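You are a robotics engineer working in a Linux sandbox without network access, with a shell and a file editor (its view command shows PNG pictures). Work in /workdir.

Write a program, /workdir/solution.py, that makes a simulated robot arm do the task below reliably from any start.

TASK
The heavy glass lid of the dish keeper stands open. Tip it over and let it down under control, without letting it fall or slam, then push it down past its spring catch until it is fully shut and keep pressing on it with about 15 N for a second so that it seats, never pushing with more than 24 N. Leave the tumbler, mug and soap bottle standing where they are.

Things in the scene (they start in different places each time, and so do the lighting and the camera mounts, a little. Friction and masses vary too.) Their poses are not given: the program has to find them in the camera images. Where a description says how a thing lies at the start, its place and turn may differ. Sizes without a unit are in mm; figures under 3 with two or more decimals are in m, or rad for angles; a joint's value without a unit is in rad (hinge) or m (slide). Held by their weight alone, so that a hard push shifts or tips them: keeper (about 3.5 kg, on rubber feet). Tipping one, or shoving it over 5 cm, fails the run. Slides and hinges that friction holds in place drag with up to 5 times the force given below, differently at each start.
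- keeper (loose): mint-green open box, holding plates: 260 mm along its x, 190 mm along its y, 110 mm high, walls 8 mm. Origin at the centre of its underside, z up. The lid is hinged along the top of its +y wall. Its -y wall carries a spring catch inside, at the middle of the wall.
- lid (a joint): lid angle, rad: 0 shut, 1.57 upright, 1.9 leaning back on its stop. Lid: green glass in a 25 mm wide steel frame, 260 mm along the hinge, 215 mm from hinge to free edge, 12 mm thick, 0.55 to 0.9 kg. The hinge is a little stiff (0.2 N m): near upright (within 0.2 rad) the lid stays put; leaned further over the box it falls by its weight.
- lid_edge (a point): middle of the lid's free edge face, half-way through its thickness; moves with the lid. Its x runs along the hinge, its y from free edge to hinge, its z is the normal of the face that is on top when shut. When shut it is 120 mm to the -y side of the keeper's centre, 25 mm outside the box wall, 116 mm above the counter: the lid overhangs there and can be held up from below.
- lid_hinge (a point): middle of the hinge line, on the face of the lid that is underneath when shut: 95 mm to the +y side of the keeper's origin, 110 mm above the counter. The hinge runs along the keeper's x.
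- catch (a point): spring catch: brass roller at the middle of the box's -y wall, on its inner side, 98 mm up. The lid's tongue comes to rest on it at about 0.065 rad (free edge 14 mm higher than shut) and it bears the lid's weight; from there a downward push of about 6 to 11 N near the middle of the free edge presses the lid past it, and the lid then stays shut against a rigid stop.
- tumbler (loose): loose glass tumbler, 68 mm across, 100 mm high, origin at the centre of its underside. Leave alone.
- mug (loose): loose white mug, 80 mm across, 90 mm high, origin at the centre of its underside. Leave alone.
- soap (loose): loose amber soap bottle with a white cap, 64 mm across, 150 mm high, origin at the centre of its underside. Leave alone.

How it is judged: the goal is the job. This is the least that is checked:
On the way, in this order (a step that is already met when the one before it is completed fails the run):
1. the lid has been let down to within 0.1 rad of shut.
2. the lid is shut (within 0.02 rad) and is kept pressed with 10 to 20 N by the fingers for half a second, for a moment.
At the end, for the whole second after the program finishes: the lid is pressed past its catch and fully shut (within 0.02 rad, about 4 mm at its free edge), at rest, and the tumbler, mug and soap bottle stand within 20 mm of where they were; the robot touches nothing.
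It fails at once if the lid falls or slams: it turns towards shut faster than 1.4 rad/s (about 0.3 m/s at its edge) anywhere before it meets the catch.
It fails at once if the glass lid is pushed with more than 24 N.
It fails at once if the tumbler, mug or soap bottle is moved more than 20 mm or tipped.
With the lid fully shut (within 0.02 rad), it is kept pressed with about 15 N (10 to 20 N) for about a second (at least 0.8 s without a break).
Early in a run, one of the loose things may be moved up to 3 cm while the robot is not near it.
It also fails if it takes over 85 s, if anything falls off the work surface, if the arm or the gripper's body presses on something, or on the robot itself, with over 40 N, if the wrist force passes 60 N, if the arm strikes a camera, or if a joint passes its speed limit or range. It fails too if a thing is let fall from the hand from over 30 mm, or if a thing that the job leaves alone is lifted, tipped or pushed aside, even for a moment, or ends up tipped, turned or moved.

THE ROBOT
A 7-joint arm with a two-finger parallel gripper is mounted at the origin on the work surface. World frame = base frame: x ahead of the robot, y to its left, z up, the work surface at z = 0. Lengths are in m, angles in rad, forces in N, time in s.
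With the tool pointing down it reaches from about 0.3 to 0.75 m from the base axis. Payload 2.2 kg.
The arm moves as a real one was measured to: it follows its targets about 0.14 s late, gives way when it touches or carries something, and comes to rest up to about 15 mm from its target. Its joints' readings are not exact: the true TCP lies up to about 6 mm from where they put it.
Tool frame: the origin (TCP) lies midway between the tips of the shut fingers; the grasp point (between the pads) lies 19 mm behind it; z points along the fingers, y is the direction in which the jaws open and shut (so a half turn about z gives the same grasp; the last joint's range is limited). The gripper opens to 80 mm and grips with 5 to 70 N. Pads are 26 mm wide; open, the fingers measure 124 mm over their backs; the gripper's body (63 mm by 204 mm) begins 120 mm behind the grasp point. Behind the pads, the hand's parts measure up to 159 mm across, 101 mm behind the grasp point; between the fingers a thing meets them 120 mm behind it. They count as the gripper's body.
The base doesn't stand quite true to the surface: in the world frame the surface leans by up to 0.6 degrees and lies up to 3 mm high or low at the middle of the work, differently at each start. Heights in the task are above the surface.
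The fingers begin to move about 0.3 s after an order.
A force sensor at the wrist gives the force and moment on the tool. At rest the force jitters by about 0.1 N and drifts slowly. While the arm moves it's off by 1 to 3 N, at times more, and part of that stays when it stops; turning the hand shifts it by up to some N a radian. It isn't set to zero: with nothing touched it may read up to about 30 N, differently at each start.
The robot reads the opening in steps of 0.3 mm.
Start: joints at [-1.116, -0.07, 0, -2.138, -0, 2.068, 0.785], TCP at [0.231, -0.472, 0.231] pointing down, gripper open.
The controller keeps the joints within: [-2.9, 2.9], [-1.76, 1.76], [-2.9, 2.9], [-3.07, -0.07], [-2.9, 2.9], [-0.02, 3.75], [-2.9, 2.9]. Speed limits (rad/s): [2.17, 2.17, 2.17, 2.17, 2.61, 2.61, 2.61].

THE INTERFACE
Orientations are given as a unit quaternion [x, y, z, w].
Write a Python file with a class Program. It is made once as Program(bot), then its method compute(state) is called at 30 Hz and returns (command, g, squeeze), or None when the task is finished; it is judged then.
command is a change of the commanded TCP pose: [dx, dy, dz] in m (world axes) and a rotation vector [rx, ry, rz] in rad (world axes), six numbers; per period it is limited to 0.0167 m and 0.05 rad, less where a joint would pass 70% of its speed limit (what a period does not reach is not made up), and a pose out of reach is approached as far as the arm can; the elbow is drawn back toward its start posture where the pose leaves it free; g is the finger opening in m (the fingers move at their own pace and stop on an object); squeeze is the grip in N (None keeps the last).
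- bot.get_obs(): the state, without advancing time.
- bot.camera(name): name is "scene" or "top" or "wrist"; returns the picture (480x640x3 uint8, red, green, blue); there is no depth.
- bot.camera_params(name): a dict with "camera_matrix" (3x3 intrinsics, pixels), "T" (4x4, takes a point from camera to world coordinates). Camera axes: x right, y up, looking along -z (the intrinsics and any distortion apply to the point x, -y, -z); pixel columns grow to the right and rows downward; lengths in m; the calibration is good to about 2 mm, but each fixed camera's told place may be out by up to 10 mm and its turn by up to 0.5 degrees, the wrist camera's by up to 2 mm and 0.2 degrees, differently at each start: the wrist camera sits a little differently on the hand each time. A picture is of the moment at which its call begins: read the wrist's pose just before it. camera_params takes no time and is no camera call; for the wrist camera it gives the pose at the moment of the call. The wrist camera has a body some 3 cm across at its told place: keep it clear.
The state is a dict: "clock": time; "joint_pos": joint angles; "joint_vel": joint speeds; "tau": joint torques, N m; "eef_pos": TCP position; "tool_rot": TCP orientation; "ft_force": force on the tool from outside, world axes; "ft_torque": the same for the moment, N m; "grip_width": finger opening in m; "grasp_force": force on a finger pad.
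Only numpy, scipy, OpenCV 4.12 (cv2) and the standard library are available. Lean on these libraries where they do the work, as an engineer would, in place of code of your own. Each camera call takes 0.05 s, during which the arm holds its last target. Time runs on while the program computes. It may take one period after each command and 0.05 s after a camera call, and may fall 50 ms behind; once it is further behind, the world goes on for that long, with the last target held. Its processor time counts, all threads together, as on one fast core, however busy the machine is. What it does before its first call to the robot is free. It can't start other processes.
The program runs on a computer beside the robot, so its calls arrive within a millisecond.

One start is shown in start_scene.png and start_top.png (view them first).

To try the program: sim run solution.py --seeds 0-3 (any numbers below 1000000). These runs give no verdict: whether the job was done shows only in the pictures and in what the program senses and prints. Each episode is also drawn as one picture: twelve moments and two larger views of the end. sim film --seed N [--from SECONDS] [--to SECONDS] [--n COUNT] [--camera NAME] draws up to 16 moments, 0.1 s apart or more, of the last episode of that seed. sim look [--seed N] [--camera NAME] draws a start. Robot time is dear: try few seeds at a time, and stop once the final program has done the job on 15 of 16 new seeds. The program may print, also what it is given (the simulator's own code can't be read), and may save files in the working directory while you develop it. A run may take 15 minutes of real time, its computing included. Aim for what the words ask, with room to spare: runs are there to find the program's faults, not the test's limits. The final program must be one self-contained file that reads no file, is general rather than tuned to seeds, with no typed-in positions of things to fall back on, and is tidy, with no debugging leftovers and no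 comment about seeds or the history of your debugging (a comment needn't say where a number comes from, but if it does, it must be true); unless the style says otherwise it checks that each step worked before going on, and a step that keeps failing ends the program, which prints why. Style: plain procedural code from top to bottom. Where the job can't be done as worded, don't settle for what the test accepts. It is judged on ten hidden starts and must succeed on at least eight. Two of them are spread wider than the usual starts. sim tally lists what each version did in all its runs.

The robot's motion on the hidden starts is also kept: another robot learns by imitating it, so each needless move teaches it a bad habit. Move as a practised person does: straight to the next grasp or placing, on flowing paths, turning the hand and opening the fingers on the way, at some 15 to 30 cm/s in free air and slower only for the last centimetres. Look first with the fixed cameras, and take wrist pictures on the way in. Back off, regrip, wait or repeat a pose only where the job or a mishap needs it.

View /workdir/start_scene.png

View /workdir/start_top.png

```bash
cd /workdir; ls -la; sim --help; sim run --help; sim look --help; sim film --help; nproc; python3 -c "import cv2,scipy,numpy;print(cv2.__version__,scipy.__version__,numpy.__version__)"
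```

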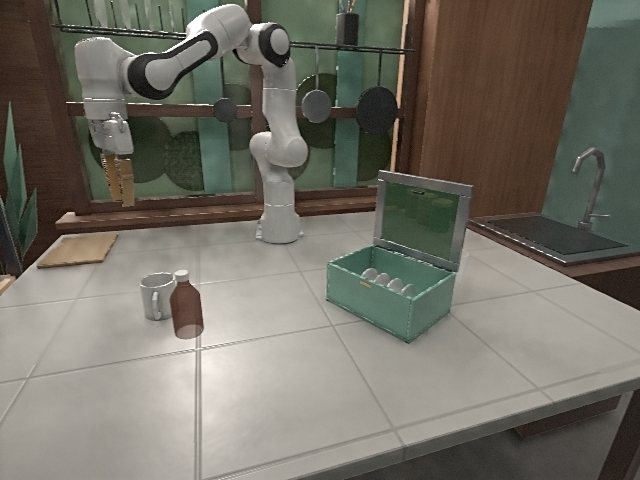

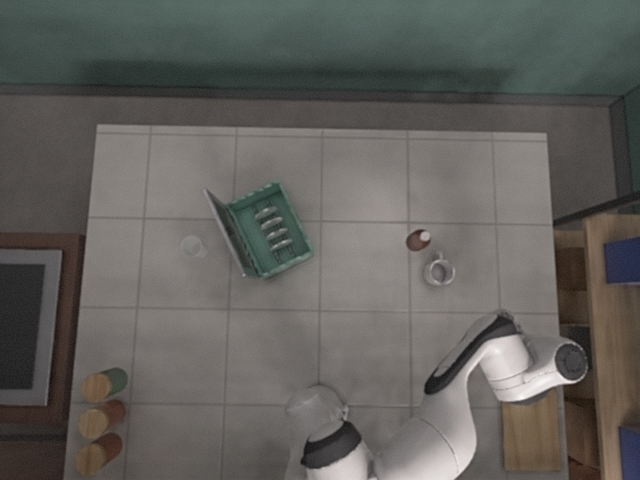

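```text
total 776
drwxr-xr-x  3 agent agent   4096 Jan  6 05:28 .
drwxr-xr-x 23 root  root    4096 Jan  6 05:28 ..
drwxr-xr-x  2 agent agent   4096 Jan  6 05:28 pics
-rw-r--r--  1 agent agent 403664 Jan  1  1970 start_scene.png
-rw-r--r--  1 agent agent 375479 Jan  1  1970 start_top.png
usage: sim [-h] {run,look,film,tally} ...

positional arguments:
  {run,look,film,tally}

options:
  -h, --help            show this help message and exit
usage: sim run [-h] [--seeds SEEDS] [--film] program

positional arguments:
  program

options:
  -h, --help     show this help message and exit
  --seeds SEEDS
  --film
usage: sim look [-h] [--seed SEED] [--camera CAMERA]

options:
  -h, --help       show this help message and exit
  --seed SEED
  --camera CAMERA
usage: sim film [-h] [--seed SEED] [--from START] [--to STOP] [--n N]
                [--camera CAMERA]

options:
  -h, --help       show this help message and exit
  --seed SEED
  --from START
  --to STOP
  --n N
  --camera CAMERA
4
4.12.0 1.16.1 2.3.5
```

```bash
cd /workdir; for s in 0 1 2 3 4 5 6 7; do sim look --seed $s --camera top; done; sim look --seed 0 --camera wrist; sim look --seed 1; ls pics
```

```text
picture: /workdir/pics/look_1.png
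picture: /workdir/pics/look_2.png
picture: /workdir/pics/look_3.png
picture: /workdir/pics/look_4.png
picture: /workdir/pics/look_5.png
picture: /workdir/pics/look_6.png
picture: /workdir/pics/look_7.png
picture: /workdir/pics/look_8.png
picture: /workdir/pics/look_9.png
picture: /workdir/pics/look_10.png
look_1.png
look_10.png
look_2.png
look_3.png
look_4.png
look_5.png
look_6.png
look_7.png
look_8.png
look_9.png
```

```bash
cd /workdir; mkdir -p data; cat > cap.py <<'E'
import numpy as np, pickle, time, os
class Program:
    def __init__(s, bot): s.bot=bot
    def compute(s, st):
        d={'st':st}
        for n in ['scene','top','wrist']:
            d[n]=(s.bot.camera_params(n), s.bot.camera(n))
        i=len(os.listdir('data'))
        fn='data/c_%d.pkl'%time.time_ns()
        pickle.dump(d,open(fn,'wb'))
        print(fn); print(st); print({n:d[n][0] for n in ['scene','top','wrist']})
        return None
E
sim run cap.py --seeds 0-1; ls data pics
python3 -c "
import cv2,numpy as np
I=[cv2.imread('pics/look_%d.png'%i) for i in range(1,10)]
cv2.imwrite('m.png',np.vstack([np.hstack(I[i*3:i*3+3]) for i in range(3)]))"
```

View /workdir/m.png

```text
seed 0: ran (1.45 s)
  peaks (forces smoothed over 0.04 s; joint_speed as a share of its limit): {'wrist_N': 0.04, 'joint_speed': 0.0}
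  printed:
    data/c_1799213369753318305.pkl
    {'clock': 0.0, 'joint_pos': array([-1.11600096e+00, -7.06347536e-02,  1.82933947e-05, -2.13822560e+00,
           -1.76755608e-07,  2.06786139e+00,  7.85002115e-01]), 'joint_vel': array([-0.00078462,  0.00010375, -0.00032939,  0.00040933,  0.00057003,
            0.00094354,  0.00010359]), 'tau': array([-8.25797952e-02, -2.73233710e+01, -1.44669340e-01,  2.26876419e+01,
            5.54343560e-01,  2.42878719e+00, -1.17182959e-02]), 'eef_pos': array([ 0.23061963, -0.47160959,  0.23126709]), 'tool_rot': array([ 8.48319819e-01, -5.29484151e-01,  1.14369022e-04,  7.22363537e-05]), 'ft_force': array([ 2.34671744,  4.27910002, -7.15273807]), 'ft_torque': array([ 0.13042592, -0.01407343,  0.03138946]), 'grasp_force': 0.0, 'grip_width': 0.080372}
    {'scene': {'camera_matrix': array([[360.31413821,   0.        , 323.86608379],
           [  0.        , 360.31413821, 239.48241735],
           [  0.        ,   0.        ,   1.        ]]), 'T': array([[ 0.29693562, -0.36236832,  0.88346955,  1.29916074],
           [ 0.95481687,  0.10064987, -0.27963252, -0.23871928],
           [ 0.01240887,  0.92658448,  0.37588191,  0.53482148],
           [ 0.        ,  0.        ,  0.        ,  1.        ]])}, 'top': {'camera_matrix': array([[422.16433941,   0.        , 323.89275779],
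           [  0.        , 422.16433941, 239.85121898],
           [  0.        ,   0.        ,   1.        ]]), 'T': array([[-0.01016209,  0.98876794, -0.14911303,  0.34280359],
           [-0.99993919, -0.01068706, -0.00271974, -0.00675508],
           [-0.00428278,  0.14907632,  0.98881642,  1.41587083],
           [ 0.        ,  0.        ,  0.        ,  1.        ]])}, 'wrist': {'camera_matrix': array([[381.00147183,   0.        , 321.62473645],
           [  0.        , 381.00147183, 241.14701713],
           [  0.        ,   0.        ,   1.        ]]), 'T': array([[-8.98215730e-01,  4.22976652e-01,  1.19579491e-01,
             2.48169477e-01],
           [-4.39554535e-01, -8.63991323e-01, -2.45582580e-01,
            -5.53836505e-01],
           [-5.60055105e-04, -2.73147844e-01,  9.61971903e-01,
             4.15444201e-01],
           [ 0.00000000e+00,  0.00000000e+00,  0.00000000e+00,
             1.00000000e+00]])}}
seed 1: ran (1.45 s)
  peaks (forces smoothed over 0.04 s; joint_speed as a share of its limit): {'wrist_N': 0.04, 'joint_speed': 0.0}
  printed:
    data/c_1799213369631374588.pkl
    {'clock': 0.0, 'joint_pos': array([-1.11599968e+00, -7.06338940e-02,  2.25260837e-07, -2.13822705e+00,
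            2.38761175e-07,  2.06786506e+00,  7.84999271e-01]), 'joint_vel': array([-0.00065939, -0.00036928,  0.00067026,  0.00038107,  0.00025818,
            0.00096545,  0.00043894]), 'tau': array([ 2.00293993e-01, -2.73566047e+01,  1.62375289e-01,  2.26945618e+01,
            5.75178195e-01,  2.43112174e+00, -1.29213216e-02]), 'eef_pos': array([ 0.23061213, -0.47161375,  0.23126629]), 'tool_rot': array([ 8.48316088e-01, -5.29490128e-01,  1.15380203e-04,  7.19021812e-05]), 'ft_force': array([ 0.57332896, -4.24429817, -1.8488796 ]), 'ft_torque': array([ 0.01454715, -0.01044774,  0.00109024]), 'grasp_force': 0.0, 'grip_width': 0.080372}
    {'scene': {'camera_matrix': array([[360.31413821,   0.        , 323.86608379],
           [  0.        , 360.31413821, 239.48241735],
           [  0.        ,   0.        ,   1.        ]]), 'T': array([[ 0.32546193, -0.32132543,  0.88928314,  1.30762512],
           [ 0.94552422,  0.10299129, -0.30883124, -0.25571721],
           [ 0.00764692,  0.94135156,  0.33734072,  0.48492673],
           [ 0.        ,  0.        ,  0.        ,  1.        ]])}, 'top': {'camera_matrix': array([[422.16433941,   0.        , 323.89275779],
           [  0.        , 422.16433941, 239.85121898],
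           [  0.        ,   0.        ,   1.        ]]), 'T': array([[-0.01986106,  0.988563  , -0.14949491,  0.33196578],
           [-0.99978394, -0.02055457, -0.00309523,  0.01399307],
           [-0.00613264,  0.14940113,  0.98875765,  1.43256386],
           [ 0.        ,  0.        ,  0.        ,  1.        ]])}, 'wrist': {'camera_matrix': array([[381.00147183,   0.        , 321.62473645],
           [  0.        , 381.00147183, 241.14701713],
           [  0.        ,   0.        ,   1.        ]]), 'T': array([[-8.98222932e-01,  4.22962788e-01,  1.19574429e-01,
             2.48162431e-01],
           [-4.39539816e-01, -8.63998282e-01, -2.45584443e-01,
            -5.53839794e-01],
           [-5.60979065e-04, -2.73147301e-01,  9.61972056e-01,
             4.15445406e-01],
           [ 0.00000000e+00,  0.00000000e+00,  0.00000000e+00,
             1.00000000e+00]])}}
2 run
data:
c_1799213369631374588.pkl
c_1799213369753318305.pkl

pics:
look_1.png
look_10.png
look_2.png
look_3.png
look_4.png
look_5.png
look_6.png
look_7.png
look_8.png
look_9.png
```

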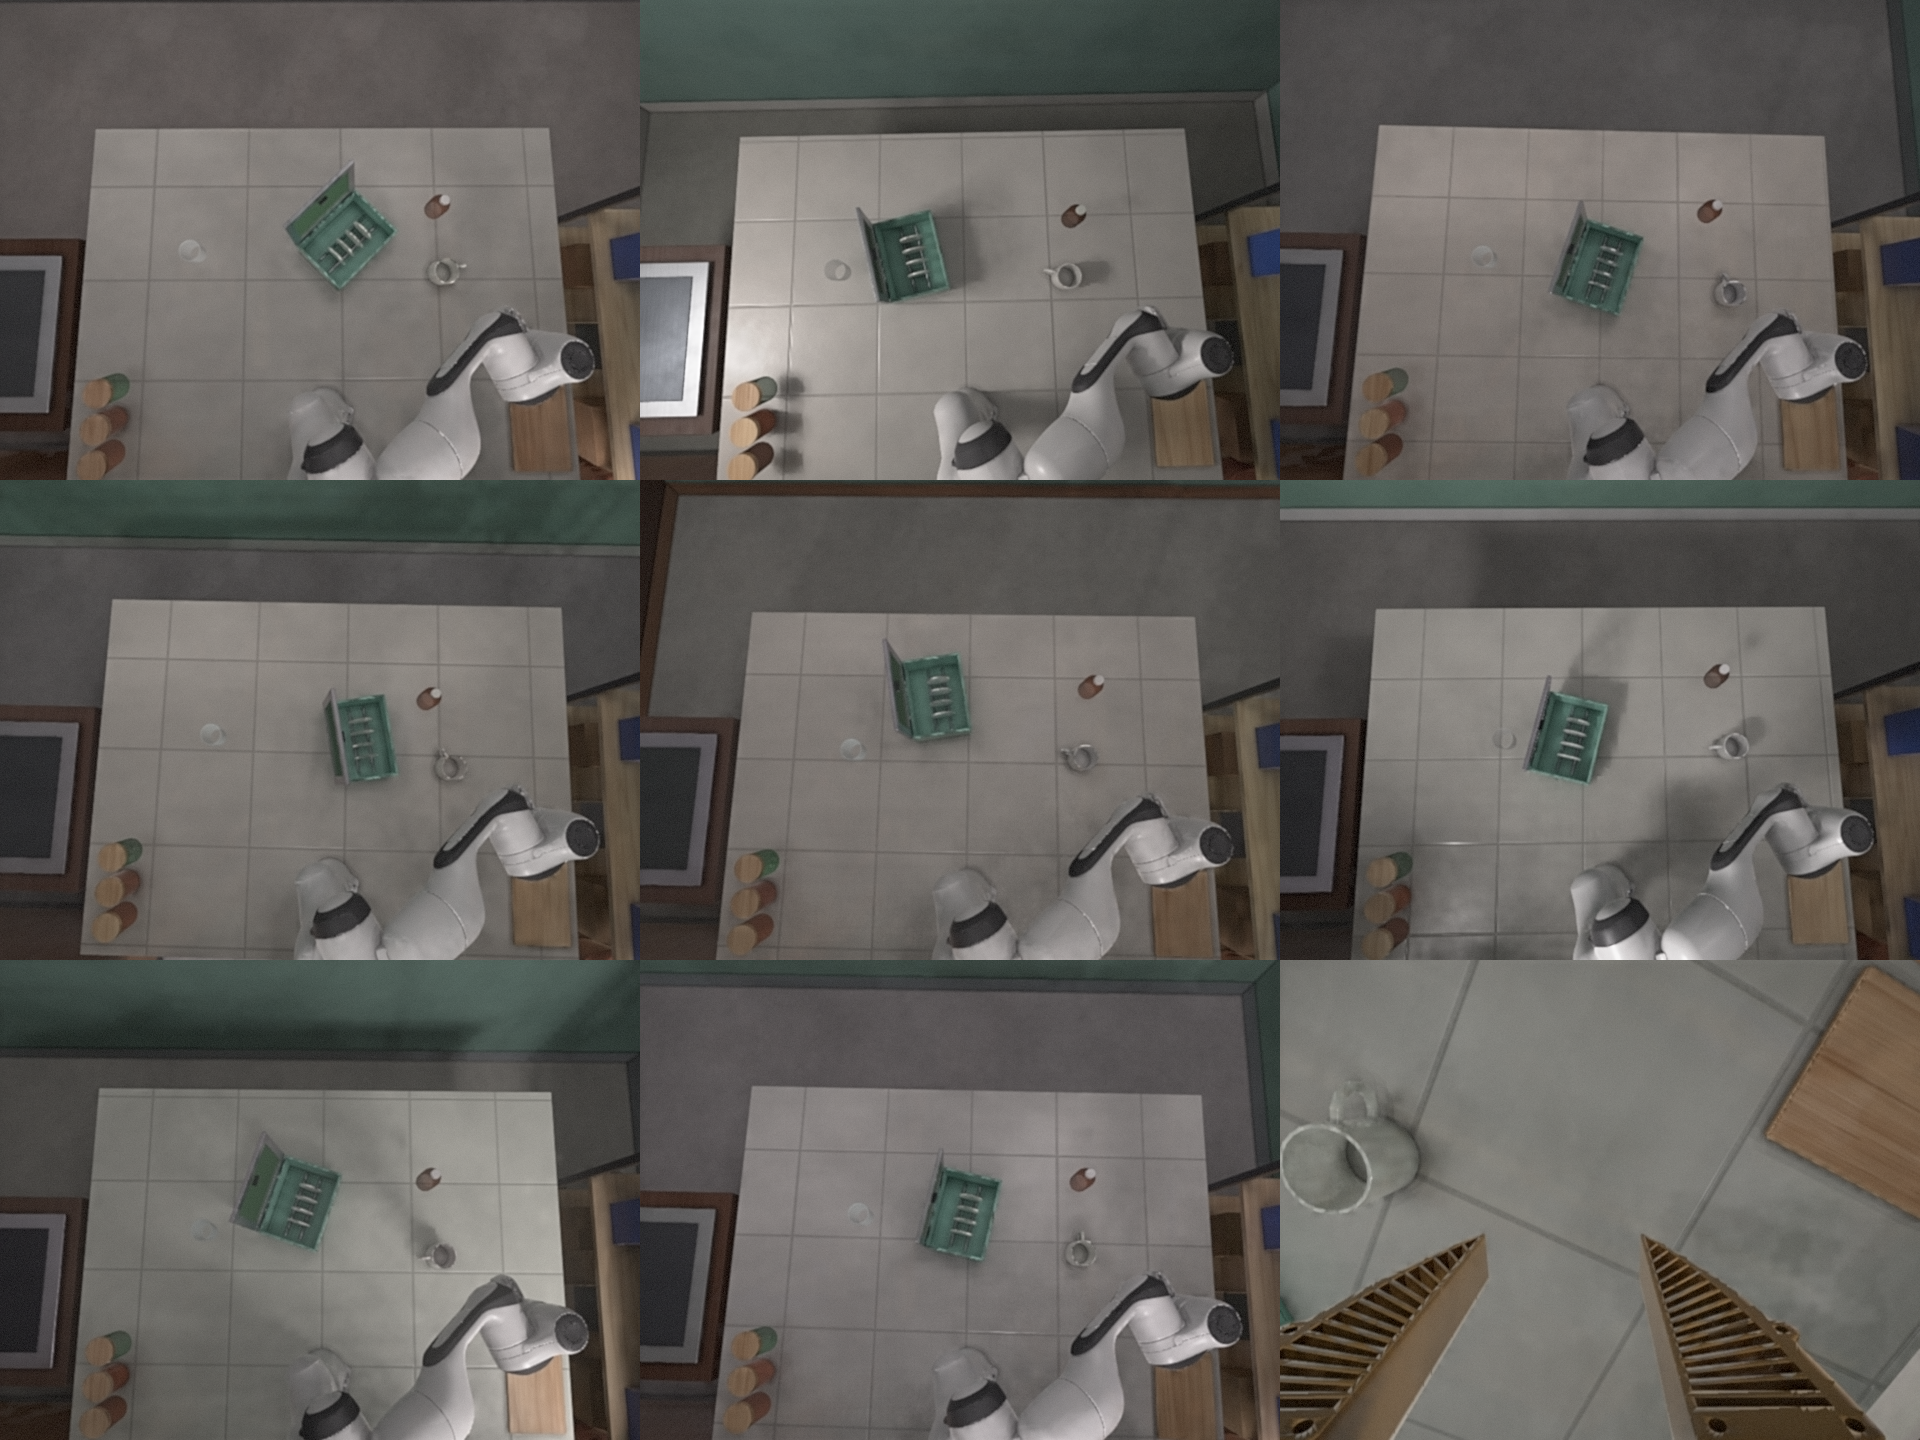

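```bash
cd /workdir; cat > cap.py <<'E'
import numpy as np, pickle, time, os
class Program:
    def __init__(s, bot): s.bot=bot
    def compute(s, st):
        d={'st':st}
        for n in ['scene','top']:
            d[n]=(s.bot.camera_params(n), s.bot.camera(n))
        fn='data/c_%d.pkl'%time.time_ns()
        pickle.dump(d,open(fn,'wb'))
        print(fn)
        return None
E
mv data/c_1799213369753318305.pkl data/s0.pkl; mv data/c_1799213369631374588.pkl data/s1.pkl
sim run cap.py --seeds 2-15 > o.txt; awk '/^seed/{s=$2; sub(":","",s)} /data\//{print "mv "$1" data/s"s".pkl"}' o.txt | sh; ls data
cat > v.py <<'E'
import cv2,numpy as np,pickle
I=[]
for s in range(16):
    d=pickle.load(open(f'data/s{s}.pkl','rb'))
    I.append(cv2.resize(d['scene'][1][120:400,130:550,::-1],None,fx=1.15,fy=1.15))
cv2.imwrite('m.png',np.vstack([np.hstack(I[i*4:i*4+4]) for i in range(4)]))
I=[]
for s in range(16):
    d=pickle.load(open(f'data/s{s}.pkl','rb'))
    I.append(cv2.resize(d['top'][1][120:340,160:480,::-1],None,fx=1.5,fy=1.5))
cv2.imwrite('m2.png',np.vstack([np.hstack(I[i*4:i*4+4]) for i in range(4)]))
E
python3 v.py
```

View /workdir/m.png

View /workdir/m2.png

```text
s0.pkl
s1.pkl
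s10.pkl
s11.pkl
s12.pkl
s13.pkl
s14.pkl
s15.pkl
s2.pkl
s3.pkl
s4.pkl
s5.pkl
s6.pkl
s7.pkl
s8.pkl
s9.pkl
```

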